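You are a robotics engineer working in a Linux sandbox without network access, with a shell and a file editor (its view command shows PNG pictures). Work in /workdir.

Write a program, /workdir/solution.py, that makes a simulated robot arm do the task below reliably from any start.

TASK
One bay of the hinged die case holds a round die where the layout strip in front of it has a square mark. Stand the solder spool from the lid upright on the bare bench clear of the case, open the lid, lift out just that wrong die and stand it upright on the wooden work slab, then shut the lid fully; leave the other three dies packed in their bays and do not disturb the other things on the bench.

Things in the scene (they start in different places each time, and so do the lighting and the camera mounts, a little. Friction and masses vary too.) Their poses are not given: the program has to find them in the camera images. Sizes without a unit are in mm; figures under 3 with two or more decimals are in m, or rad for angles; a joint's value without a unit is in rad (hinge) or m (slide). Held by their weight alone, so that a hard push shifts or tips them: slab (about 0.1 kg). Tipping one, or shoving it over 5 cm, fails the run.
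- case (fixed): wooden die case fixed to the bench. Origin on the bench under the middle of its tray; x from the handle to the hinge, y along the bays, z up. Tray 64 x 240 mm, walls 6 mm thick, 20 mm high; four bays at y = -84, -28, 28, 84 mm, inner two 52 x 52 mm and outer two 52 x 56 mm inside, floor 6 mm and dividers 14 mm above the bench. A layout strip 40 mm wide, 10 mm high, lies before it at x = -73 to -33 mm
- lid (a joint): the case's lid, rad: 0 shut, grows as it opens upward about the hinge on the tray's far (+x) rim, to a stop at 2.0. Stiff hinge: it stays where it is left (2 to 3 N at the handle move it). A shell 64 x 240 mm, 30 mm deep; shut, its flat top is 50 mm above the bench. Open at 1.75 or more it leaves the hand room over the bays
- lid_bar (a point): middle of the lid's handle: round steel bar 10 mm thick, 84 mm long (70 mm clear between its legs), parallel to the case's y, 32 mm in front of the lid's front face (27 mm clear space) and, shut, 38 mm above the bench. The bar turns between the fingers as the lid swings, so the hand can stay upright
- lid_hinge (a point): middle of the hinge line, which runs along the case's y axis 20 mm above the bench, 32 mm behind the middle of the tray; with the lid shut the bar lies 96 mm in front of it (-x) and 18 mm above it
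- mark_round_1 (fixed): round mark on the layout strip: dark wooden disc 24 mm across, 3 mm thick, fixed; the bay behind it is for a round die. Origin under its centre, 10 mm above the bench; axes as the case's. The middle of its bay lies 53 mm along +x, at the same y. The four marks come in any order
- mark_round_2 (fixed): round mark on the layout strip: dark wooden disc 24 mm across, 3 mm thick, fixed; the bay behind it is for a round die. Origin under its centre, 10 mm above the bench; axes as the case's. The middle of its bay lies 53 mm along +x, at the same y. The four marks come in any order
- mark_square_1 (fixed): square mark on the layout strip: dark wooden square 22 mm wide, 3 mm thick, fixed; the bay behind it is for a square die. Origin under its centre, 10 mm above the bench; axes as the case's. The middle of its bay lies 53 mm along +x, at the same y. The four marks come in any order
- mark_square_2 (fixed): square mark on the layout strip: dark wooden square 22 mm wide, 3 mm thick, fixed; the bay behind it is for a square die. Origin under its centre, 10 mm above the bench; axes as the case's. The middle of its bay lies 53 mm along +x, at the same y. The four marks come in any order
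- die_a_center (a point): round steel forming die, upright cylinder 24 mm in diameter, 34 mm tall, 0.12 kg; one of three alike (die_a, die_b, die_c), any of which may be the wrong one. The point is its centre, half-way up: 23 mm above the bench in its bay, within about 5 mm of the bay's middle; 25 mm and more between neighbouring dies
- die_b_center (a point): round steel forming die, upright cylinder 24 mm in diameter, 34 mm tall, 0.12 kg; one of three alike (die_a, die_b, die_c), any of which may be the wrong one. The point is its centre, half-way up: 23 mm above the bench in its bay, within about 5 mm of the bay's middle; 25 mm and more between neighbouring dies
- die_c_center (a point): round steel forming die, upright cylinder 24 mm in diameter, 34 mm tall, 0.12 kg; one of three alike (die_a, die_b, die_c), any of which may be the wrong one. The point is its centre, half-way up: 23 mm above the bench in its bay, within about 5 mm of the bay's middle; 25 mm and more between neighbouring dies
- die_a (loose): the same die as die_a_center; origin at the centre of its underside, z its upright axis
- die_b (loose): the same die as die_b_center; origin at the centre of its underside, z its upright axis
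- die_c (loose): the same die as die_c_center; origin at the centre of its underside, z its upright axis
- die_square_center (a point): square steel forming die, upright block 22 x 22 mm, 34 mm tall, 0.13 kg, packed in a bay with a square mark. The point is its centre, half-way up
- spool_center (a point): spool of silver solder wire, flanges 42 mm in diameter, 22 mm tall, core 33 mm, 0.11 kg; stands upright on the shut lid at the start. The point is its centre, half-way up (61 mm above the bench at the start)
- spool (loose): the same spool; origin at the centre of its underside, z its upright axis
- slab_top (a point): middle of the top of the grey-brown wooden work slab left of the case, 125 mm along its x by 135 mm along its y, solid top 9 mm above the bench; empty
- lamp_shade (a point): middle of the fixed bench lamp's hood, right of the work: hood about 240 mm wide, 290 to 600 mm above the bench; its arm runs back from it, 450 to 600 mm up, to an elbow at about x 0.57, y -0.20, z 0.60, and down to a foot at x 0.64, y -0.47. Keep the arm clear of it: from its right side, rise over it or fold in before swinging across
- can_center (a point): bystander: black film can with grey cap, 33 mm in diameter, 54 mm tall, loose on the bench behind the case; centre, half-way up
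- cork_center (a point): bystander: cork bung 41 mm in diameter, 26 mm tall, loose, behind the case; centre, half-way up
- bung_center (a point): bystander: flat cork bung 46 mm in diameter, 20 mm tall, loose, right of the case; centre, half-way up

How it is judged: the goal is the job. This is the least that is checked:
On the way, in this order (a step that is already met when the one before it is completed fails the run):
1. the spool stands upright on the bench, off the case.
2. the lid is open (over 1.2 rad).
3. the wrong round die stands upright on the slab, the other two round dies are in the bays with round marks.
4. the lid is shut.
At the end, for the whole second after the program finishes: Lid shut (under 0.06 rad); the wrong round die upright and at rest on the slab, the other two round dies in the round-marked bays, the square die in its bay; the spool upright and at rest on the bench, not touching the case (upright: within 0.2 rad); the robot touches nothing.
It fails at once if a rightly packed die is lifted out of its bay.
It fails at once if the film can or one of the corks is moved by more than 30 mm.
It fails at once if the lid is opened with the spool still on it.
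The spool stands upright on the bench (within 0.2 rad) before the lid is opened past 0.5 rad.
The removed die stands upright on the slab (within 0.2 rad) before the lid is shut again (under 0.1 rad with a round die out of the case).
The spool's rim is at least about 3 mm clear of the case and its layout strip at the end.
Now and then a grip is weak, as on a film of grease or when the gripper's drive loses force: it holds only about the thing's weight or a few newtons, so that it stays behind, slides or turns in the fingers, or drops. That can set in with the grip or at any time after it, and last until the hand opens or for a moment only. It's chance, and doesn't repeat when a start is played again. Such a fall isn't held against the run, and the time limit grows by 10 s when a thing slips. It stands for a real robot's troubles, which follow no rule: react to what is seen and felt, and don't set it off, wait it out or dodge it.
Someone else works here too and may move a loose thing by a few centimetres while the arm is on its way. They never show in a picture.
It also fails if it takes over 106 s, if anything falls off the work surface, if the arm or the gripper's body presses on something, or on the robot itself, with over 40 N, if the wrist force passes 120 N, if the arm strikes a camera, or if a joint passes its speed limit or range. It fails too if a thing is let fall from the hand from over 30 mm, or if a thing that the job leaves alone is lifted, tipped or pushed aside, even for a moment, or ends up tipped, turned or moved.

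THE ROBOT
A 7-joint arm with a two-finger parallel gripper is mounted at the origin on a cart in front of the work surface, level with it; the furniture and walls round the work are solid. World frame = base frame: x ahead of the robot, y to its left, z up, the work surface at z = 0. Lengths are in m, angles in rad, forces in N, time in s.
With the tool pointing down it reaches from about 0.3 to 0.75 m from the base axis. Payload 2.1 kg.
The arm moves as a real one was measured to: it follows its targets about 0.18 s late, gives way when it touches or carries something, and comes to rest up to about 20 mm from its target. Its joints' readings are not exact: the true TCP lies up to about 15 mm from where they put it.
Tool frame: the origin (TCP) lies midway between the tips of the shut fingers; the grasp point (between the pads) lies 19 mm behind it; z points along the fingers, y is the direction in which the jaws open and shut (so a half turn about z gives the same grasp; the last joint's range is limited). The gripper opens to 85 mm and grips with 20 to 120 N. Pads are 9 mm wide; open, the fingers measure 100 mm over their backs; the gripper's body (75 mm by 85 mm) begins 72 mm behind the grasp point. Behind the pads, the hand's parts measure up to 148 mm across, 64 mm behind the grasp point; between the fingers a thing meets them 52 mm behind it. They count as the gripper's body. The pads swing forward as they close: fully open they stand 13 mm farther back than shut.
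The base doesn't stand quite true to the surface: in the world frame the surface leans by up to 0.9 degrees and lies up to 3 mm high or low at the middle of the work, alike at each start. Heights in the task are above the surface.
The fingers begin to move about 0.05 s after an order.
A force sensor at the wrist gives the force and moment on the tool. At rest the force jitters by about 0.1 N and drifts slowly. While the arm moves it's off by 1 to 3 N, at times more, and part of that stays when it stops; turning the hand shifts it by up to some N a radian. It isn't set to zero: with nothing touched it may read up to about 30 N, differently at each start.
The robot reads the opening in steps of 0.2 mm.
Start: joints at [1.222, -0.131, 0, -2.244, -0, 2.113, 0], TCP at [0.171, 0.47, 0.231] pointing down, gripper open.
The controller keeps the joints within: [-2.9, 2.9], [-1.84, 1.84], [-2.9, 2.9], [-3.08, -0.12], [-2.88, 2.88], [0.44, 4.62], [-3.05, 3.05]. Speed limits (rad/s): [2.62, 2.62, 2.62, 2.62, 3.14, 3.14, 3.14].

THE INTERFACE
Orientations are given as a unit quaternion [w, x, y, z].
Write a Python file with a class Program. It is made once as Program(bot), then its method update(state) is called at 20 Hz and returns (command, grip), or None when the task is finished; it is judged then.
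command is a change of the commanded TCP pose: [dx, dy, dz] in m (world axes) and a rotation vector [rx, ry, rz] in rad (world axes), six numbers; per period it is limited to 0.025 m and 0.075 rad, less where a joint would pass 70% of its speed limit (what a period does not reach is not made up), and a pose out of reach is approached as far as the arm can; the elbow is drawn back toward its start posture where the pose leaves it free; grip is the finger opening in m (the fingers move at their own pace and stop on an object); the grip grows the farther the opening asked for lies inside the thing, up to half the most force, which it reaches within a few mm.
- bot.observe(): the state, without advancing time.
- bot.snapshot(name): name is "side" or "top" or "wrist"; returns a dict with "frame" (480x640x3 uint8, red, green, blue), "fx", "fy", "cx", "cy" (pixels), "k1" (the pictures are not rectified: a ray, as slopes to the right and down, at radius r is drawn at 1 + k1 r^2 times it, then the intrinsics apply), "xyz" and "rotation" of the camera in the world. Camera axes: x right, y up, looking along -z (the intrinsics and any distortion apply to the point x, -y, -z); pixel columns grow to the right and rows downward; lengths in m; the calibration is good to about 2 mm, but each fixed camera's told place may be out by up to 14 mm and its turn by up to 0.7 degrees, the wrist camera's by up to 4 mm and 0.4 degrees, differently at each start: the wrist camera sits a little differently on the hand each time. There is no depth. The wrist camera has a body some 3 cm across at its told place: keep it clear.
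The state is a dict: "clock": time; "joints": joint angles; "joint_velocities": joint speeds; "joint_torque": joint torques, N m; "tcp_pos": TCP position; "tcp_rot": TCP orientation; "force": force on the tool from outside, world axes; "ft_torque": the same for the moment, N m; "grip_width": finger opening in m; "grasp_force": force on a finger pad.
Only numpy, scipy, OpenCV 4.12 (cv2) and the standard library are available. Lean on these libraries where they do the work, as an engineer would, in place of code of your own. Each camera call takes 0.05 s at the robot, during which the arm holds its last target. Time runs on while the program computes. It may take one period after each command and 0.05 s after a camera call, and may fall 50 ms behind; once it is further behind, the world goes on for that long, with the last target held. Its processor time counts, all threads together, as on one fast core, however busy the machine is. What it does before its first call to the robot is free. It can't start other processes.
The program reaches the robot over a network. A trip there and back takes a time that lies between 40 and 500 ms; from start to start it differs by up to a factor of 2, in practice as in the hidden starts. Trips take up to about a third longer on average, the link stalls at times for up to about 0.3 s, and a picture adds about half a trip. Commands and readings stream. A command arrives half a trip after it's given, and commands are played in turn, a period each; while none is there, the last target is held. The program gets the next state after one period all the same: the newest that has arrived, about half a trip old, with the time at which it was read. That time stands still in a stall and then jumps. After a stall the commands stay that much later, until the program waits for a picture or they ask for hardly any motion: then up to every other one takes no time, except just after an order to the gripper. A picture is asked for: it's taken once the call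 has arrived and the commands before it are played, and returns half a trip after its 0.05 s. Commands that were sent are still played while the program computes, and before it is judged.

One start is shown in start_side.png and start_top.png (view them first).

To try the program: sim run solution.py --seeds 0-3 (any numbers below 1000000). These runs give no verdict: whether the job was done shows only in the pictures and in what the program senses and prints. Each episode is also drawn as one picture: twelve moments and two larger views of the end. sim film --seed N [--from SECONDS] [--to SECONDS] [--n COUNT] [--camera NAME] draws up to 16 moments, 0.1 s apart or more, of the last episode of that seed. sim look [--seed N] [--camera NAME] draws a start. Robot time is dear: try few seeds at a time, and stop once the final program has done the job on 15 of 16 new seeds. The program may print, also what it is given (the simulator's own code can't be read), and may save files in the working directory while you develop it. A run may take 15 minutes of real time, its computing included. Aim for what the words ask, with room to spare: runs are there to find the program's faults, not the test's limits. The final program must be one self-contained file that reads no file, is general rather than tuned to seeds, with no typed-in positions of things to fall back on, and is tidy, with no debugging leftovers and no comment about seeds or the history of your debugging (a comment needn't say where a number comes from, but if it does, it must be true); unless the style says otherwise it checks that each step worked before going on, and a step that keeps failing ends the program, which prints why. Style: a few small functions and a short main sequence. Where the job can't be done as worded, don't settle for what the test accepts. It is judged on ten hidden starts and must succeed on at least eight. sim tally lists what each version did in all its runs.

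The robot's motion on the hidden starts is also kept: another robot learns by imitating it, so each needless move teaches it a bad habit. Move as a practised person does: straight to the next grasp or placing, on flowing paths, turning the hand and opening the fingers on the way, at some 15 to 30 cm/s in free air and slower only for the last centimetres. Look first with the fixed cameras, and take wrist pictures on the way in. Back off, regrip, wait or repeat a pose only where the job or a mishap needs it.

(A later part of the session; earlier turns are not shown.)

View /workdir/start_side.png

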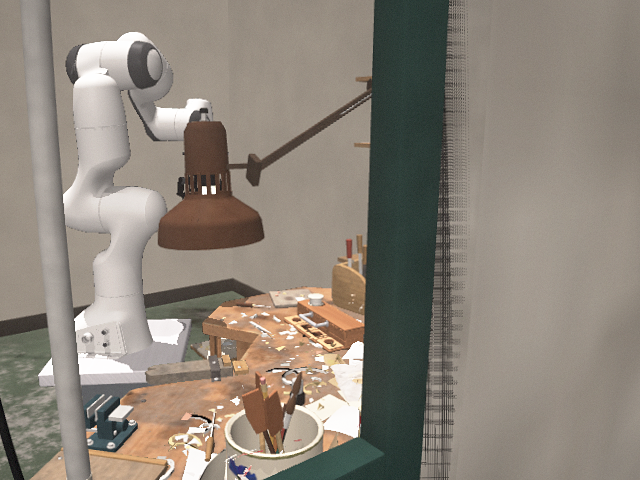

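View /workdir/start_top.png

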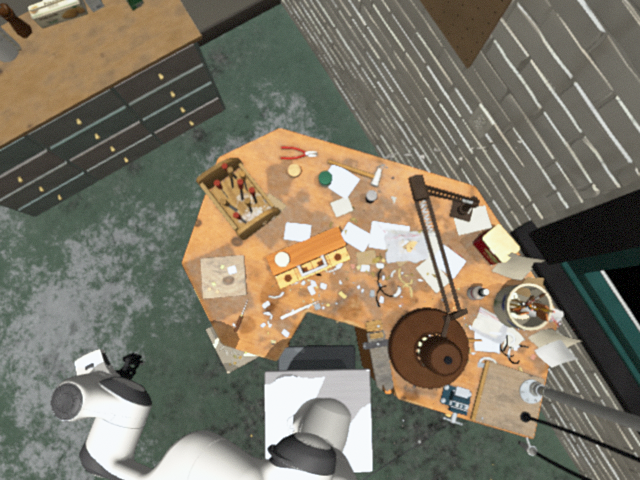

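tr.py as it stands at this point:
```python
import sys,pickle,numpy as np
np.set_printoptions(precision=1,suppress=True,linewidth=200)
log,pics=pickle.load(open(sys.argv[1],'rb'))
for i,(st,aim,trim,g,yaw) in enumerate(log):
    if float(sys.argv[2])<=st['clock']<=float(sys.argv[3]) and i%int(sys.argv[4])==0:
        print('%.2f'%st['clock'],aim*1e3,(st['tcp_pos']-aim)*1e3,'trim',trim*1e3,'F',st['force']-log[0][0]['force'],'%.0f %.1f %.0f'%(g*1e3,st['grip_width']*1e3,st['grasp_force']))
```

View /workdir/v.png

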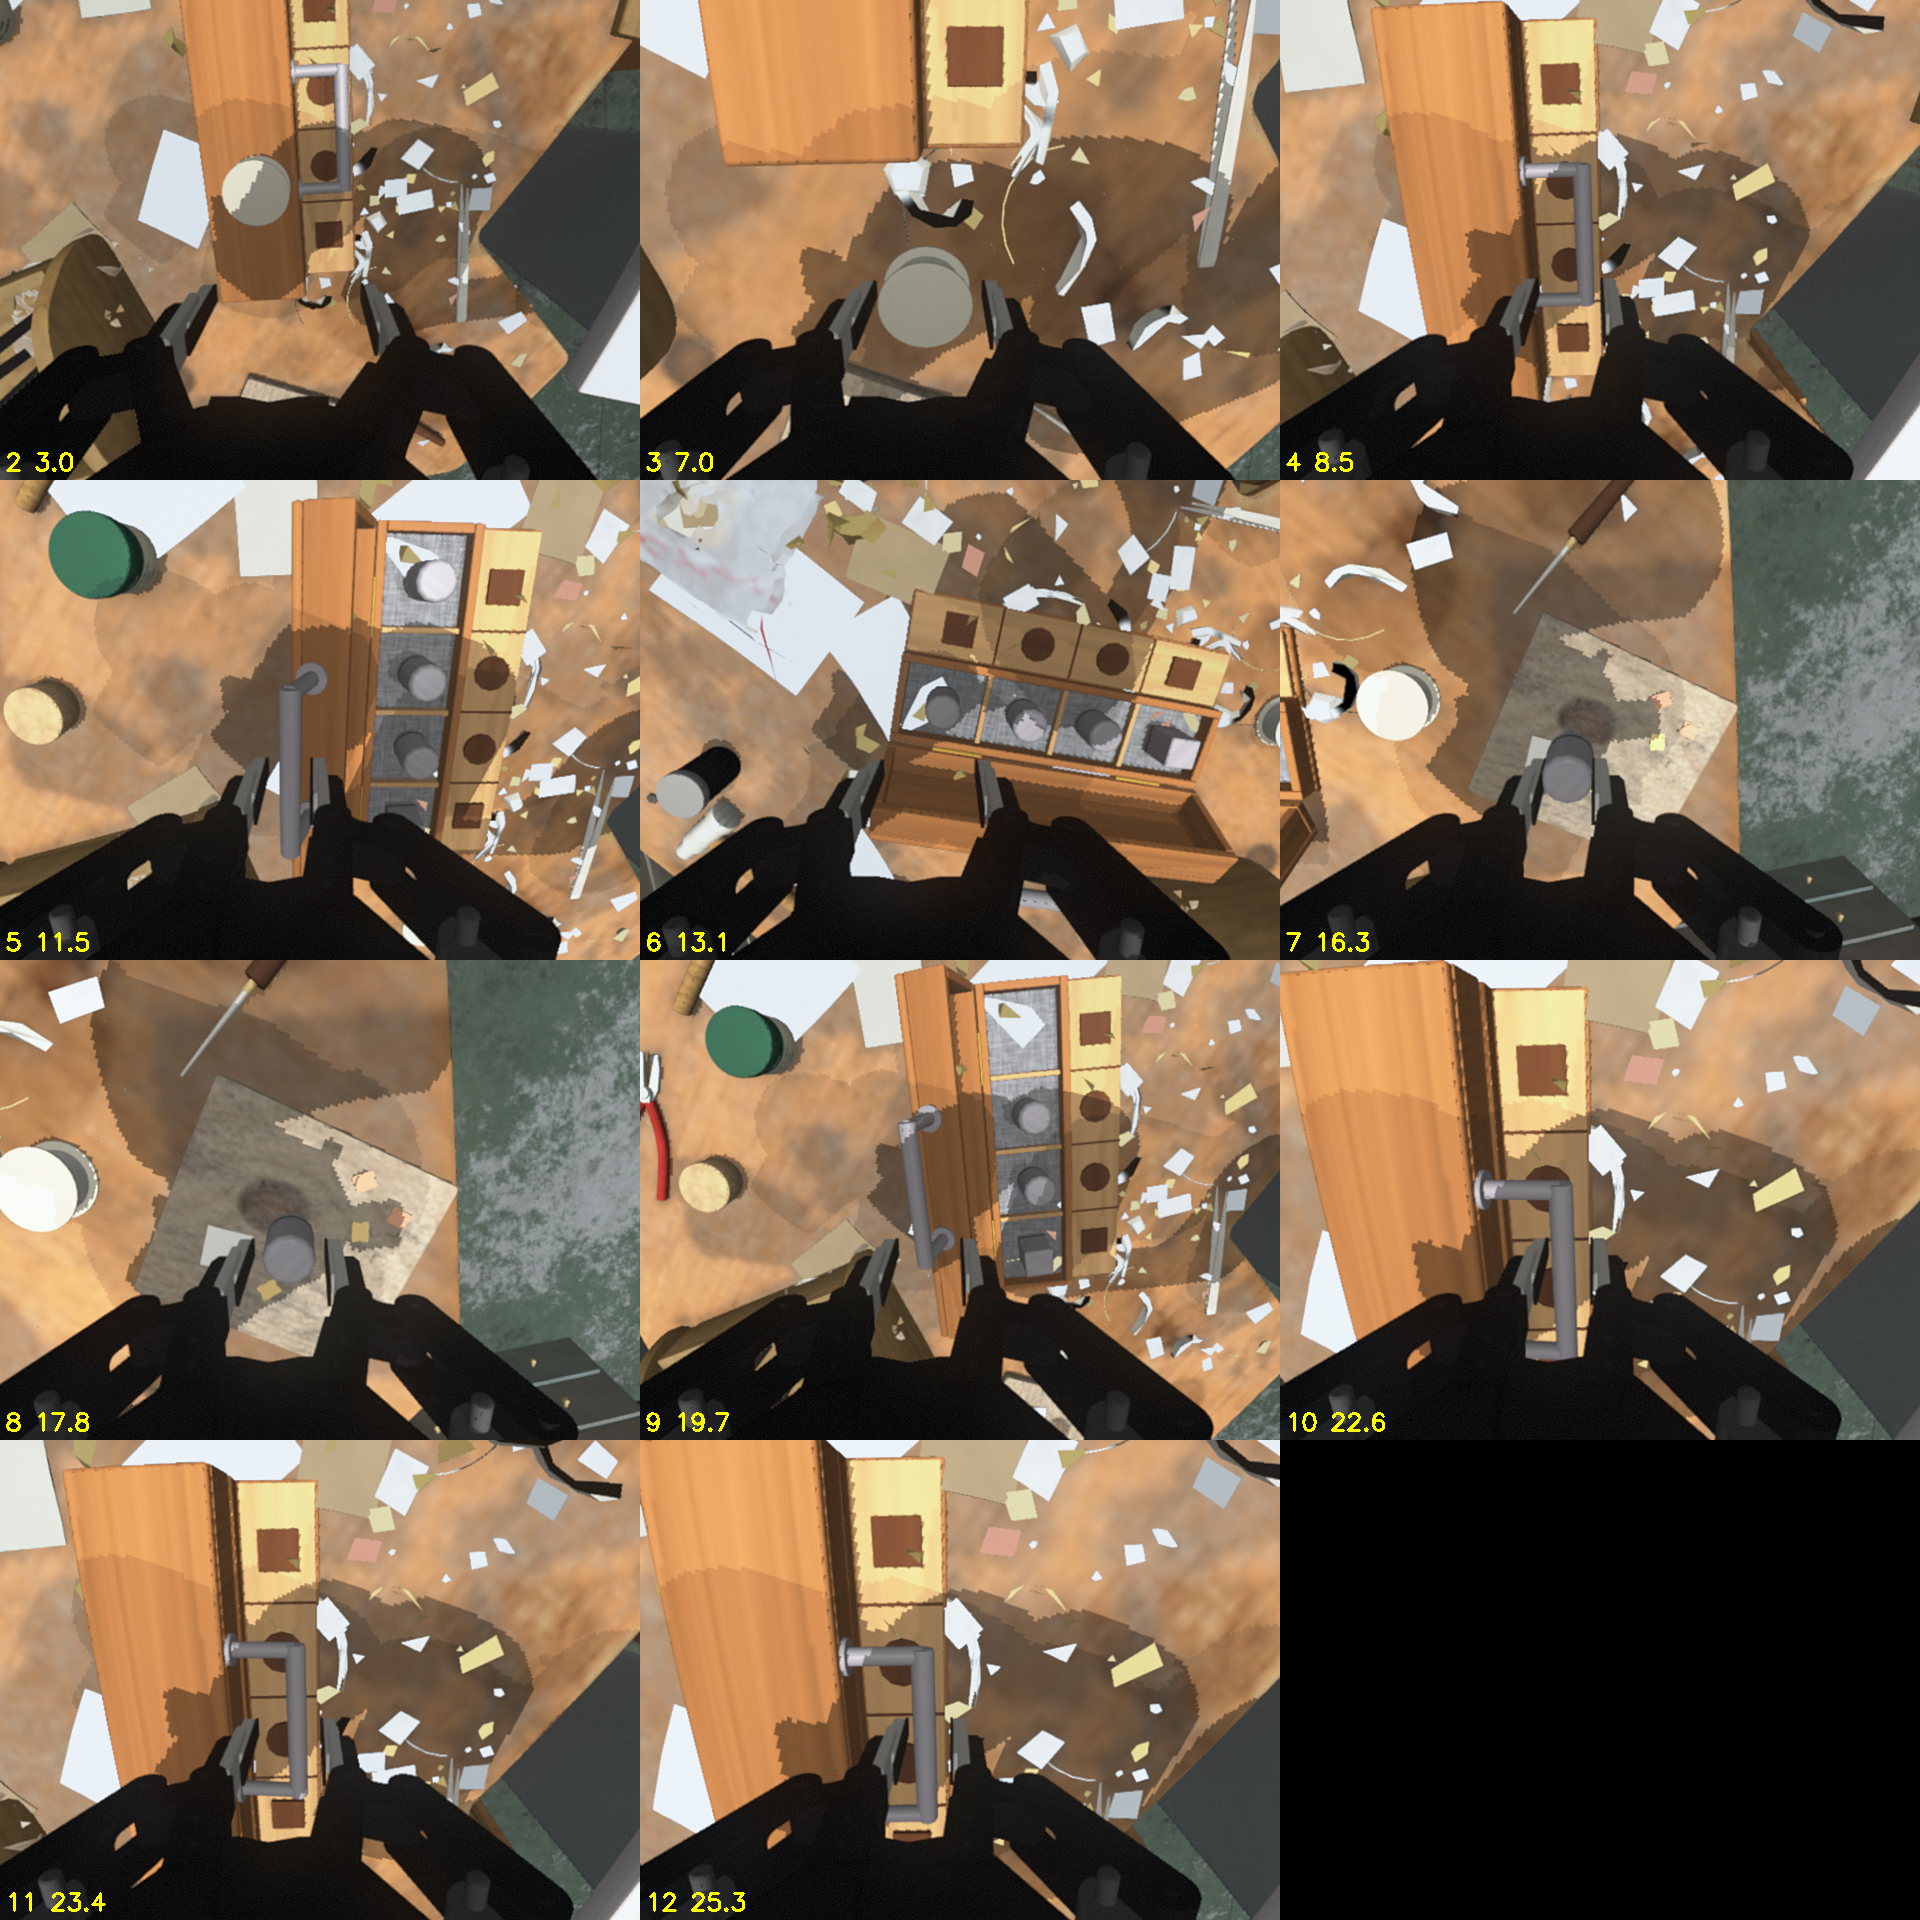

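```bash
cd /workdir; python3 tr.py logs/0b4c25be.pkl 6 26 2
```

View /workdir/pics/film_6_4.png

```text
6.03 [444.5 157.5   6.2] [ 3.1  2.5 16.9] trim [ 6.1  1.1 -0.9] F [ 1.2 -1.  -1.5] 34 37.2 60
6.13 [444.5 157.5   2.7] [ 2.6  2.5 15.5] trim [ 6.1  1.1 -0.9] F [ 1.2 -0.4 -1.8] 34 37.2 60
6.23 [444.5 157.5  -0.8] [ 2.3  2.6 16. ] trim [ 6.1  1.1 -0.9] F [ 1.2 -0.8 -1.4] 34 37.2 60
6.33 [444.5 157.5  -4.3] [ 2.3  2.7 17.1] trim [ 6.1  1.1 -0.9] F [ 0.9 -0.7 -1.5] 34 37.2 60
6.43 [444.5 157.5  -7.8] [ 2.4  2.6 17.7] trim [ 6.1  1.1 -0.9] F [ 0.9 -1.  -1.6] 34 37.2 60
6.53 [444.5 157.5   8.7] [2.8 2.8 0.1] trim [ 6.1  1.1 -0.9] F [ 0.3 -1.3  2.9] 62 37.2 60
6.62 [444.5 157.5  11.5] [ 3.2  3.  -2.7] trim [ 6.1  1.1 -0.9] F [-0.4 -1.3  5.9] 62 37.2 61
7.13 [444.5 157.5  22.2] [  2.9   3.3 -16.5] trim [ 6.1  1.1 -0.9] F [ 1.1 -1.  -0.3] 62 62.0 0
7.23 [444.5 157.5  40. ] [  2.9   3.3 -34.3] trim [ 6.1  1.1 -0.9] F [ 1.4 -0.7  0.1] 62 62.0 0
7.33 [444.6 157.2  64.5] [  3.    3.6 -58.5] trim [ 6.1  1.1 -0.9] F [ 1.4 -0.8 -0.4] 62 62.0 0
7.43 [447.1 143.4  78.8] [  2.   18.2 -69.4] trim [ 6.1  1.1 -0.9] F [ 1.1 -0.6 -1.3] 30 62.0 0
7.54 [452.1 116.1  79.6] [ -2.6  46.7 -58.7] trim [ 6.1  1.1 -0.9] F [ 1.4 -0.8 -1.2] 30 62.0 0
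7.64 [457.1  88.6  80.2] [ -6.7  74.6 -39.7] trim [ 6.1  1.1 -0.9] F [1.  1.7 0. ] 30 54.9 0
7.74 [462.1  61.1  80.8] [ -8.1  95.4 -19.1] trim [ 6.1  1.1 -0.9] F [0.9 0.7 1.3] 30 39.9 0
7.83 [467.1  33.5  81.3] [ -6.7 105.4  -6.5] trim [ 6.1  1.1 -0.9] F [1.5 0.9 0.7] 30 30.1 0
7.93 [472.    6.4  81.9] [ -4.2 103.5  -1.8] trim [ 6.1  1.1 -0.9] F [1.2 1.  0.5] 30 30.1 0
8.04 [475.9 -14.6  82.3] [-2.3 88.8 -2.7] trim [ 6.1  1.1 -0.9] F [ 1.5 -1.3  0.1] 30 30.1 0
8.13 [478.3 -28.   82.6] [-1.8 74.1 -3.3] trim [ 6.1  1.1 -0.9] F [ 1.2 -1.8 -0.5] 30 30.1 0
8.23 [479.  -31.8  82.7] [-0.5 50.2 -3.3] trim [ 6.1  1.1 -0.9] F [ 2.1 -1.6  0.5] 30 30.1 0
8.54 [478.5 -31.1  75.5] [1.4 1.3 5.4] trim [ 6.1  1.1 -0.9] F [ 0.5 -1.7 -0.1] 30 30.1 0
8.64 [477.8 -30.3  61.8] [ 2.4  0.1 19.3] trim [ 6.1  1.1 -0.9] F [ 1.3 -1.  -0.2] 30 30.1 0
8.74 [477.7 -30.1  47.3] [ 2.4  0.5 33.3] trim [ 6.   1.1 -0.9] F [ 1.2 -0.9 -0.1] 30 30.1 0
8.84 [477.7 -30.1  39.4] [ 0.9  1.3 38.3] trim [ 6.   0.9 -0.9] F [ 1.  -0.4  0.4] 30 30.1 0
8.95 [477.7 -30.1  33.4] [-0.3  2.3 36. ] trim [ 6.   0.4 -0.9] F [ 1.8 -0.1  0.9] 30 30.1 0
9.04 [477.7 -30.1  27.8] [ 0.   2.7 30.4] trim [ 6.1 -0.3 -0.9] F [ 0.7 -0.7  0.8] 30 30.1 0
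9.15 [477.7 -30.1  27.8] [-0.7  2.5 16.4] trim [ 6.2 -0.9 -0.9] F [ 1.4 -0.7  0.4] 30 30.1 0
9.24 [477.7 -30.1  27.8] [-1.6  1.9  7. ] trim [ 6.2 -0.9 -0.9] F [ 1.8 -1.1 -0.6] 6 30.1 0
9.34 [477.7 -30.1  27.8] [-2.3  0.9  0.2] trim [ 6.2 -0.9 -0.9] F [ 1.3 -0.8 -0.2] 6 30.1 0
9.45 [477.7 -30.1  27.8] [-2.9  0.  -2.8] trim [ 6.2 -0.9 -0.9] F [ 1.2 -0.8 -0.3] 6 16.5 0
9.54 [477.7 -30.1  27.8] [-0.7  0.4 -2.4] trim [ 6.2 -0.9 -0.9] F [-0.3  3.7  1.1] 6 7.0 47
9.65 [479.6 -29.3  34.8] [-2.6 -0.2 -9.4] trim [ 6.2 -0.9 -0.9] F [-0.6 -0.9  1.7] 6 7.0 48
9.74 [484.1 -27.5  48.1] [ -7.2  -2.  -22.8] trim [ 6.2 -0.9 -0.9] F [-0.2 -1.   1.7] 6 7.0 48
9.84 [492.1 -24.4  63.8] [-15.1  -5.  -38.5] trim [ 6.2 -0.9 -0.9] F [-0.8 -1.1  1.5] 6 7.0 48
9.95 [502.7 -20.4  77.6] [-25.6  -9.  -52. ] trim [ 6.2 -0.9 -0.9] F [-1.  -2.6 -3.8] 6 7.0 47
10.04 [515.5 -15.6  89.1] [-38.  -13.7 -61.2] trim [ 6.2 -0.9 -0.9] F [-3.7 -4.  -4.8] 6 7.0 47
10.14 [530.1 -10.2  97.9] [-51.1 -18.7 -62.4] trim [ 6.2 -0.9 -0.9] F [-4.3 -4.3 -5.5] 6 7.0 47
10.24 [545.9  -4.4 103.7] [-63.5 -23.4 -56.9] trim [ 6.2 -0.9 -0.9] F [-7.4 -4.7 -4. ] 6 7.0 47
10.35 [562.5   1.7 106.3] [-73.5 -27.4 -45. ] trim [ 6.2 -0.9 -0.9] F [-9.9 -6.1 -1.2] 6 7.0 47
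10.45 [579.3   7.8 105.6] [-80.9 -30.4 -30.2] trim [ 6.2 -0.9 -0.9] F [-11.8  -6.6   2.5] 6 7.0 46
10.54 [595.   13.5 101.9] [-84.2 -31.9 -13.4] trim [ 6.2 -0.9 -0.9] F [-9.4 -6.6  2.5] 6 7.0 46
10.64 [604.1  16.7  98.3] [-74.6 -28.8   3.2] trim [ 6.2 -0.9 -0.9] F [-6.9 -6.1  3.1] 6 7.0 45
10.74 [609.2  18.6  95.9] [-59.7 -23.9  13.3] trim [ 6.2 -0.9 -0.9] F [-6.3 -6.6  6.4] 6 7.0 44
10.84 [614.3  20.4  93.3] [-45.5 -19.3  18.7] trim [ 6.2 -0.9 -0.9] F [-3.8 -4.6  6.4] 6 7.0 43
10.95 [615.3  20.8  92.8] [-28.6 -13.6  17.9] trim [ 6.2 -0.9 -0.9] F [-1.3 -3.1  8. ] 6 6.8 43
11.05 [615.3  20.8  92.8] [-16.8  -9.6  15. ] trim [ 6.2 -0.9 -0.9] F [-1.9 -1.7  8.6] 6 6.8 43
11.14 [615.3  20.8  92.8] [-9.4 -7.1 11.9] trim [ 6.2 -0.9 -0.9] F [-0.9 -2.2  7.7] 30 6.8 43
11.24 [615.3  20.8  95.5] [-4.6 -5.5  6.3] trim [ 6.2 -0.9 -0.9] F [-0.5 -2.   8. ] 30 6.8 43
11.62 [615.3  20.8 106.3] [ -3.6  -0.8 -17.2] trim [ 6.2 -0.9 -0.9] F [ 1.2 -0.8 -0.4] 30 30.1 0
11.72 [615.2  20.6 122.9] [ -3.   -0.6 -33.5] trim [ 6.2 -0.9 -0.9] F [ 1.3 -0.5 -0.4] 30 30.1 0
11.82 [612.8  15.1 134.5] [  1.3   5.  -43.5] trim [ 6.2 -0.9 -0.9] F [ 0.7 -0.8 -0.4] 30 30.1 0
11.92 [607.1   2.  137.8] [ 10.8  18.3 -42.8] trim [ 6.2 -0.9 -0.9] F [ 0.4 -0.9 -0.3] 30 30.1 0
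12.03 [600.  -14.1 137.8] [ 20.4  33.7 -32.5] trim [ 6.2 -0.9 -0.9] F [-0.4 -1.5 -1.6] 44 30.1 1
12.12 [592.9 -30.2 137.8] [ 27.   46.3 -21.5] trim [ 6.2 -0.9 -0.9] F [ 0.7 -0.1 -0.4] 44 30.1 0
12.22 [585.9 -46.3 137.8] [ 34.   52.8 -10.2] trim [ 6.2 -0.9 -0.9] F [0.5 0.6 0.4] 44 35.9 0
12.32 [578.8 -62.4 137.8] [38.2 51.8 -3.9] trim [ 6.2 -0.9 -0.9] F [0.7 1.2 1.9] 44 44.0 0
12.42 [571.9 -78.2 137.4] [38.7 51.2 -3.1] trim [ 6.2 -0.9 -0.9] F [-0.3 -0.9  0.2] 44 44.0 0
12.52 [567.5 -88.2 130.7] [34.2 43.3  2.1] trim [ 6.2 -0.9 -0.9] F [ 0.1 -0.9  0. ] 44 44.0 0
12.62 [566.5 -90.7 115.8] [26.4 28.8 15.8] trim [ 6.2 -0.9 -0.9] F [-0.   0.6  0. ] 44 44.0 0
12.72 [566.5 -90.7  99.8] [18.4 12.1 31.1] trim [ 6.2 -0.9 -0.9] F [-0.7  1.   0.1] 44 44.0 0
12.82 [566.5 -90.7  92.2] [13.1  1.1 36.2] trim [ 6.2 -0.9 -0.9] F [0.4 0.3 1. ] 44 44.0 0
13.12 [566.6 -91.8  85. ] [ 2.9 -3.3 12. ] trim [ 5.9 -0.5 -0.9] F [-0.3  1.4 -1.6] 44 44.0 0
13.22 [566.9 -93.4  71.4] [ 1.8 -1.8 18.3] trim [ 5.4 -0.1 -0.9] F [ 0.1  1.3 -1.1] 44 44.0 0
13.32 [567.  -94.3  56.5] [ 1.8 -0.9 31.4] trim [ 4.9  0.1 -0.9] F [-0.4  1.5  0.4] 44 44.0 0
13.43 [567.  -94.4  42.2] [ 2.7 -0.6 43.7] trim [ 4.3  0.2 -0.9] F [0.4 1.8 1. ] 44 44.0 0
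13.52 [567.  -94.4  34.5] [ 3.2 -0.2 45. ] trim [ 3.6  0.1 -0.9] F [0.2 1.3 1.5] 44 44.0 0
13.62 [567.  -94.4  28.5] [ 2.7 -0.3 37. ] trim [ 2.9  0.1 -0.9] F [-0.5  2.4 -0.2] 44 44.0 0
13.72 [567.  -94.4  23.4] [ 1.5 -0.6 26.2] trim [ 2.4  0.1 -0.9] F [-0.4  1.2 -0. ] 44 44.0 0
13.82 [567.  -94.4  23.4] [ 0.3 -0.8 13.5] trim [ 2.3  0.2 -0.9] F [ 0.1  1.  -1.1] 16 44.0 0
13.93 [567.  -94.4  23.4] [-0.4 -0.9  3.3] trim [ 2.3  0.2 -0.9] F [-0.2  1.4 -0.4] 16 44.0 0
14.02 [567.  -94.4  23.4] [ 0.3 -1.8  3.2] trim [ 2.3  0.2 -0.9] F [-0.1  0.7  2.2] 16 38.0 0
14.12 [567.  -94.4  23.4] [ 1.9 -4.5  3.6] trim [ 2.3  0.2 -0.9] F [-1.3  1.4 11. ] 16 23.2 11
14.22 [567.  -94.4  26.1] [ 2.4 -3.5  1.2] trim [ 2.3  0.2 -0.9] F [0.  0.3 4.3] 16 20.5 63
14.32 [567.  -94.4  36.9] [ 2.6 -2.9 -9.5] trim [ 2.3  0.2 -0.9] F [-0.7  0.2  6.1] 16 20.5 63
14.42 [567.  -94.4  54.6] [  2.9  -2.6 -27.3] trim [ 2.3  0.2 -0.9] F [-0.4  0.2  5.5] 16 20.5 63
14.52 [564.7 -87.9  72.5] [  5.3  -8.6 -45.2] trim [ 2.3  0.2 -0.9] F [-0.3  0.7  0.5] 16 21.6 41
14.62 [556.2 -64.2  75.4] [ 14.4 -30.7 -47. ] trim [ 2.3  0.2 -0.9] F [-0.1  1.4 -2.1] 16 21.6 39
14.72 [546.8 -37.9  75.4] [ 24.2 -54.9 -40.7] trim [ 2.3  0.2 -0.9] F [-0.3  1.3 -3.5] 16 21.6 39
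14.82 [537.4 -11.5  75.4] [ 33.8 -76.9 -28.5] trim [ 2.3  0.2 -0.9] F [-0.  -0.8 -2.2] 16 21.6 39
14.93 [528.   14.9  75.4] [ 42.6 -88.8 -13.9] trim [ 2.3  0.2 -0.9] F [ 1.1 -0.3 -0.9] 16 21.6 39
15.02 [518.5  41.2  75.4] [ 46.8 -93.1  -7.4] trim [ 2.3  0.2 -0.9] F [ 0.8  0.1 -1.1] 16 21.6 39
15.12 [509.1  67.6  75.4] [ 44.1 -86.1  -6.2] trim [ 2.3  0.2 -0.9] F [ 0.6  2.4 -1.9] 16 21.6 39
15.22 [499.7  94.   75.4] [ 42.  -83.7  -7.4] trim [ 2.3  0.2 -0.9] F [ 0.2  1.5 -1.9] 16 21.6 39
15.32 [490.3 120.3  75.4] [ 39.9 -80.8  -8.8] trim [ 2.3  0.2 -0.9] F [ 1.1  1.8 -2.1] 16 21.6 39
15.42 [480.8 146.7  75.4] [ 38.5 -80.2  -9.7] trim [ 2.3  0.2 -0.9] F [ 0.4  1.1 -0.8] 16 21.6 39
15.52 [471.4 173.1  75.4] [ 37.5 -80.8  -9.8] trim [ 2.3  0.2 -0.9] F [-0.4  0.9 -2. ] 16 21.6 39
15.62 [462.  199.4  75.4] [ 36.8 -81.4  -9.4] trim [ 2.3  0.2 -0.9] F [-0.5  1.2 -1.6] 16 21.6 39
15.72 [452.6 225.8  75.4] [ 36.  -81.6  -8.9] trim [ 2.3  0.2 -0.9] F [-0.1  0.4 -1.4] 16 21.6 39
15.82 [444.1 249.4  75.4] [ 33.3 -76.6  -8.5] trim [ 2.3  0.2 -0.9] F [-0.4  1.5 -2.3] 16 21.6 39
15.92 [438.2 265.9  75.4] [ 29.6 -68.8  -8.2] trim [ 2.3  0.2 -0.9] F [ 0.3  0.8 -2. ] 16 21.6 39
16.02 [435.1 274.7  75.4] [ 21.4 -51.9  -8. ] trim [ 2.3  0.2 -0.9] F [-0.9  0.5 -2.3] 16 21.6 39
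16.12 [435.7 276.2  73.1] [  8.9 -30.   -5.5] trim [ 2.3  0.2 -0.9] F [ 0.5  2.2 -2. ] 16 21.6 39
16.43 [438.1 281.1  64.1] [-11.2  -2.1   4.8] trim [ 2.3  0.2 -0.9] F [-0.4  1.6 -1.4] 16 21.6 39
16.53 [439.8 284.8  53.3] [-12.3  -6.5  15.6] trim [ 2.3  0.2 -0.9] F [ 0.   1.1 -1.5] 16 21.6 39
16.62 [440.3 285.7  48.4] [-12.2  -7.8  20.3] trim [ 2.3  0.2 -0.9] F [ 0.4  0.7 -1.1] 16 21.6 39
16.73 [440.6 286.3  43.6] [-10.9  -7.4  22.4] trim [ 2.3  0.2 -0.9] F [-0.1  0.9 -1.2] 16 21.6 39
16.82 [440.7 286.5  38.7] [-9.5 -5.4 20.3] trim [ 2.9 -0.2 -0.9] F [-0.5  1.5 -0.5] 16 21.6 39
16.93 [440.7 286.5  36.9] [-9.1 -3.3 13.5] trim [ 3.6 -0.5 -0.9] F [ 0.2  1.7 -1.3] 16 21.6 39
17.03 [440.7 286.5  33.4] [-8.8 -1.9  8.8] trim [ 3.6 -0.5 -0.9] F [ 1.1  1.5 -1.1] 16 21.6 39
17.12 [440.7 286.5  29.9] [-8.1 -1.4  7.1] trim [ 3.6 -0.5 -0.9] F [-0.5  1.3 -1.8] 16 21.6 39
17.23 [440.7 286.5  26.4] [-7.1 -1.2  7.1] trim [ 3.6 -0.5 -0.9] F [ 0.1  1.2 -1.6] 16 21.6 39
17.32 [440.7 286.5  22.9] [-6.3 -1.1  8.2] trim [ 3.6 -0.5 -0.9] F [ 0.4  1.7 -0.9] 16 21.6 39
17.43 [440.7 286.5  19.4] [-6.  -1.1  9.2] trim [ 3.6 -0.5 -0.9] F [-0.1  1.3 -1.4] 16 21.6 39
17.52 [440.7 286.5  27.5] [-5.3 -0.6 -0. ] trim [ 3.6 -0.5 -0.9] F [-0.7  1.5  2.3] 46 21.6 40
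17.62 [440.7 286.5  30.3] [-4.7 -0.3 -2.8] trim [ 3.6 -0.5 -0.9] F [-3.2 -0.1 13.3] 46 20.5 66
17.93 [440.7 286.5  41. ] [ -4.   -0.4 -14.5] trim [ 3.6 -0.5 -0.9] F [-0.1  1.5  0.3] 46 46.0 0
18.02 [440.7 286.5  58.8] [ -3.7  -0.2 -32.1] trim [ 3.6 -0.5 -0.9] F [ 0.   1.6 -0.1] 46 46.0 0
18.12 [440.8 286.3  83.3] [ -3.    0.8 -55.9] trim [ 3.6 -0.5 -0.9] F [ 0.4  1.1 -0.2] 46 46.0 0
18.23 [448.3 274.6  99.4] [ -7.8  14.8 -68.3] trim [ 3.6 -0.5 -0.9] F [ 0.3  1.3 -1.4] 30 46.0 0
18.32 [463.1 251.5 103.7] [-20.3  38.7 -62.5] trim [ 3.6 -0.5 -0.9] F [-0.4  0.8 -2.3] 30 46.0 0
18.43 [478.1 228.3 107.9] [-32.5  61.9 -47.8] trim [ 3.6 -0.5 -0.9] F [-0.9  1.8 -0. ] 30 40.1 0
18.52 [493.1 205.  112. ] [-42.3  80.3 -32.1] trim [ 3.6 -0.5 -0.9] F [-1.2  2.5  0.8] 30 30.2 0
18.62 [508.1 181.7 116.2] [-46.6  87.5 -20. ] trim [ 3.6 -0.5 -0.9] F [-1.   3.1  1.1] 30 30.1 0
18.72 [523.1 158.4 120.3] [-46.8  85.2 -15.8] trim [ 3.6 -0.5 -0.9] F [-0.4  0.6  0.5] 30 30.1 0
18.82 [538.1 135.1 124.4] [-46.2  79.9 -16.6] trim [ 3.6 -0.5 -0.9] F [-0.4  0.2 -1.8] 30 30.1 0
18.93 [553.  111.8 128.6] [-46.2  73.3 -16.8] trim [ 3.6 -0.5 -0.9] F [0.4 0.4 0.1] 30 30.1 0
19.02 [568.   88.5 132.7] [-49.2  73.9 -16.5] trim [ 3.6 -0.5 -0.9] F [0.3 0.1 0.2] 30 30.1 0
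19.12 [583.   65.2 136.9] [-50.9  74.2 -15.5] trim [ 3.6 -0.5 -0.9] F [-0.5 -0.6 -1.4] 30 30.1 0
19.22 [597.2  43.1 140.8] [-51.5  74.  -14.5] trim [ 3.6 -0.5 -0.9] F [-0.5 -0.7  0.4] 30 30.1 0
19.32 [607.7  26.9 143.7] [-46.9  65.6 -12.6] trim [ 3.6 -0.5 -0.9] F [ 1.3 -2.   1.4] 30 30.1 0
19.42 [613.8  17.3 145.4] [-40.1  54.1 -10.6] trim [ 3.6 -0.5 -0.9] F [-0.7 -1.  -0.8] 30 30.1 0
19.52 [614.5  15.7 142.9] [-26.9  33.1  -4.4] trim [ 3.6 -0.5 -0.9] F [ 1.1 -1.2  0.1] 30 30.1 0
19.82 [613.5  15.  132.3] [-0.4 -3.8 10.1] trim [ 3.6 -0.5 -0.9] F [ 1.1 -1.6  0.4] 30 30.1 0
19.93 [612.9  14.6 117.4] [ 1.5 -2.6 24.1] trim [ 3.6 -0.5 -0.9] F [ 1.3 -0.6  0.2] 30 30.1 0
20.03 [612.9  14.6 108.6] [ 1.  -1.8 31.1] trim [ 3.6 -0.3 -0.9] F [ 1.5 -0.7  0.6] 30 30.1 0
20.12 [612.9  14.6 102.6] [-0.4 -1.7 32.4] trim [ 3.7  0.1 -0.9] F [ 0.9 -0.7  0.6] 30 30.1 0
20.23 [612.9  14.6  96.6] [-0.7 -1.8 27.9] trim [ 3.9  0.6 -0.9] F [ 1.5 -0.2  0.8] 30 30.1 0
20.32 [612.9  14.6  96.3] [-0.2 -1.8 17.3] trim [ 4.   1.  -0.9] F [ 1.3 -1.2 -0.3] 30 30.1 0
20.43 [612.9  14.6  96.3] [ 0.4 -1.7  6.9] trim [ 4.   1.  -0.9] F [ 1.7 -1.4 -0.6] 6 30.1 0
20.53 [612.9  14.6  96.3] [ 0.7 -1.4 -0.9] trim [ 4.   1.  -0.9] F [ 1.2 -1.3 -0.5] 6 29.4 0
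20.63 [612.9  14.6  96.3] [ 0.7 -1.1 -3.9] trim [ 4.   1.  -0.9] F [ 0.8 -0.8 -0.3] 6 15.3 0
20.73 [610.5  13.8  97.4] [ 3.  -0.2 -5.4] trim [ 4.   1.  -0.9] F [ 0.  -1.6  1. ] 6 7.0 48
20.83 [601.2  10.5 101.4] [12.4  3.1 -9.4] trim [ 4.   1.  -0.9] F [ 0.1 -1.5  0.2] 6 7.0 49
20.93 [585.9   5.1 106. ] [ 27.7   8.5 -14. ] trim [ 4.   1.  -0.9] F [ 0.2 -1.5  0.2] 6 7.0 49
21.03 [569.1  -0.9 107.7] [ 44.3  14.5 -15.6] trim [ 4.   1.  -0.9] F [ 2.5 -1.1 -1.4] 6 7.0 49
21.12 [552.4  -6.9 106.1] [ 60.5  20.2 -13.7] trim [ 4.   1.  -0.9] F [ 4.6  0.6 -1.3] 6 7.0 49
21.23 [536.2 -12.7 101.3] [71.8 24.4 -6.3] trim [ 4.   1.  -0.9] F [ 6.4  2.  -1.6] 6 7.0 49
21.33 [521.1 -18.2  93.4] [78.4 27.2  5.3] trim [ 4.   1.  -0.9] F [ 7.6  3.  -2. ] 6 7.0 49
21.43 [507.7 -23.2  82.8] [82.3 29.  19.4] trim [ 4.   1.  -0.9] F [8.6 4.1 2.1] 6 7.0 48
21.52 [496.3 -27.4  69.6] [81.  29.1 35.1] trim [ 4.   1.  -0.9] F [7.7 4.4 4.4] 6 7.0 48
21.62 [487.5 -30.8  54.5] [76.4 28.1 50.9] trim [ 4.   1.  -0.9] F [ 7.2  3.7 10.1] 6 7.0 48
21.73 [481.8 -33.1  39.6] [68.1 25.6 63.7] trim [ 4.   1.  -0.9] F [ 1.1  4.2 20.8] 6 7.0 50
21.83 [479.8 -33.9  31.7] [52.5 20.6 64.6] trim [ 4.   1.  -0.9] F [-1.6  3.3 18.4] 6 7.0 50
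21.93 [478.7 -34.4  25.8] [37.3 15.7 59.9] trim [ 4.   1.  -0.9] F [-5.2  1.7 19.8] 6 7.0 52
22.03 [477.6 -34.9  19.9] [21.1 10.4 48.2] trim [ 4.   1.  -0.9] F [-1.2  1.6 10.7] 6 7.0 52
22.12 [477.6 -34.9  19.9] [12.   7.4 34. ] trim [ 4.   1.  -0.9] F [-2.8 -0.8  9.2] 6 7.0 53
22.23 [477.6 -34.9  19.9] [ 6.4  5.6 21.9] trim [ 4.   1.  -0.9] F [-0.4 -0.1  6.4] 6 7.0 54
22.32 [477.6 -34.9  19.9] [ 3.5  4.7 13.7] trim [ 4.   1.  -0.9] F [-1.9 -1.   7.3] 30 7.0 54
22.43 [477.6 -34.9  22.7] [2.3 4.3 6.8] trim [ 4.   1.  -0.9] F [-1.5 -0.8  7. ] 30 7.0 54
22.73 [477.6 -34.9  33.4] [ -1.3   4.2 -13.4] trim [ 4.   1.  -0.9] F [ 1.1 -0.7  0. ] 30 30.1 0
22.82 [477.6 -34.9  51.2] [ -1.6   4.2 -31.9] trim [ 4.   1.  -0.9] F [ 1.  -0.7 -0.3] 30 30.1 0
22.92 [477.6 -34.8  73.4] [ -1.5   4.1 -54. ] trim [ 4.   1.  -0.9] F [ 1.1 -0.8 -0.4] 30 30.1 0
23.02 [478.8 -30.7  84.9] [ -0.8   0.  -62.4] trim [ 4.   1.  -0.9] F [ 1.3 -0.3 -1.1] 30 30.1 0
23.12 [479.5 -28.4  89.1] [  0.3  -2.2 -57.7] trim [ 4.   1.  -0.9] F [ 0.2 -1.1 -1.9] 30 30.1 0
23.41 [479.4 -28.5  81.9] [ 5.7  0.3 -0.8] trim [ 4.   1.  -0.9] F [ 1.5 -0.7  1.1] 30 30.1 0
23.51 [479.1 -28.7  68.2] [ 6.4  1.4 18.9] trim [ 4.   1.  -0.9] F [ 1.1 -0.7  0.6] 30 30.1 0
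23.61 [479.1 -28.7  54.7] [ 6.2  1.6 32.4] trim [ 2.6  0.6 -0.9] F [ 1.  -0.8 -0.1] 30 30.1 0
23.72 [479.1 -28.7  47.8] [ 4.   1.7 36.1] trim [ 1.5  0.2 -0.9] F [ 1.4 -1.   0.9] 30 30.1 0
23.81 [479.1 -28.7  41.8] [ 2.   1.7 34.9] trim [ 1.  -0.2 -0.9] F [ 1.3 -1.6  1.1] 30 30.1 0
23.91 [479.1 -28.7  38. ] [ 0.3  1.6 26.7] trim [ 0.9 -0.6 -0.9] F [ 1.9 -1.1 -0.5] 30 30.1 0
24.02 [479.1 -28.7  38. ] [-1.7  1.4 13.6] trim [ 1.  -0.8 -0.9] F [ 1.6 -0.2 -0.5] 6 30.1 0
24.11 [479.1 -28.7  38. ] [-2.6  1.3  5.1] trim [ 1.  -0.8 -0.9] F [ 1.6 -0.4 -0.6] 6 30.1 0
24.21 [479.1 -28.7  38. ] [-3.1  1.1 -0.6] trim [ 1.  -0.8 -0.9] F [ 1.2 -0.8 -0.7] 6 24.0 0
24.31 [479.1 -28.7  38. ] [-1.1  1.7 -2.2] trim [ 1.  -0.8 -0.9] F [ 6.8  3.6 -2.9] 6 9.2 6
24.41 [478.6 -28.9  35.3] [-0.4  2.1  0.3] trim [ 1.  -0.8 -0.9] F [ 2.3 -0.6 -0.9] 6 7.0 47
24.51 [477.4 -29.5  28.6] [0.8 2.7 7.1] trim [ 1.  -0.8 -0.9] F [ 2.3 -0.1 -0.7] 6 7.0 47
24.61 [476.3 -30.   22.7] [ 1.8  3.2 12.9] trim [ 1.  -0.8 -0.9] F [ 2.3 -0.4 -0.7] 6 7.0 47
24.71 [475.7 -30.3  18.9] [ 2.5  3.5 16.6] trim [ 1.  -0.8 -0.9] F [ 0.9 -0.2  1.7] 6 7.0 47
24.82 [475.7 -30.3  18.9] [ 2.1  3.3 15. ] trim [ 1.  -0.8 -0.9] F [ 1.  -0.6  2.7] 6 7.0 47
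24.91 [475.7 -30.3  18.9] [ 1.4  3.1 11.7] trim [ 1.  -0.8 -0.9] F [ 0.3 -0.5  3.2] 30 7.0 47
25.01 [475.7 -30.3  18.9] [0.8 3.  8. ] trim [ 1.  -0.8 -0.9] F [-0.1 -0.6  4.1] 30 7.0 47
25.32 [475.7 -30.3  26.1] [-2.1  1.9 -5.7] trim [ 1.  -0.8 -0.9] F [ 1.  -0.7 -0.6] 30 30.1 0
25.41 [475.7 -30.3  40.4] [ -2.5   1.8 -21.1] trim [ 1.  -0.8 -0.9] F [ 1.  -0.6 -0. ] 30 30.1 0
25.52 [475.7 -30.3  61.6] [ -2.6   1.8 -42.7] trim [ 1.  -0.8 -0.9] F [ 1.2 -1.  -0.2] 30 30.1 0
25.62 [475.7 -30.3  79.2] [ -2.    1.8 -59.4] trim [ 1.  -0.8 -0.9] F [ 0.7 -0.6 -1.2] 30 30.1 0
25.71 [475.7 -30.3  88.7] [ -0.2   1.8 -63.8] trim [ 1.  -0.8 -0.9] F [ 1.3 -0.8 -1.7] 30 30.1 0
25.81 [475.7 -30.3  88.9] [  0.6   2.  -50.6] trim [ 1.  -0.8 -0.9] F [ 0.8 -0.9 -1.3] 30 30.1 0
```

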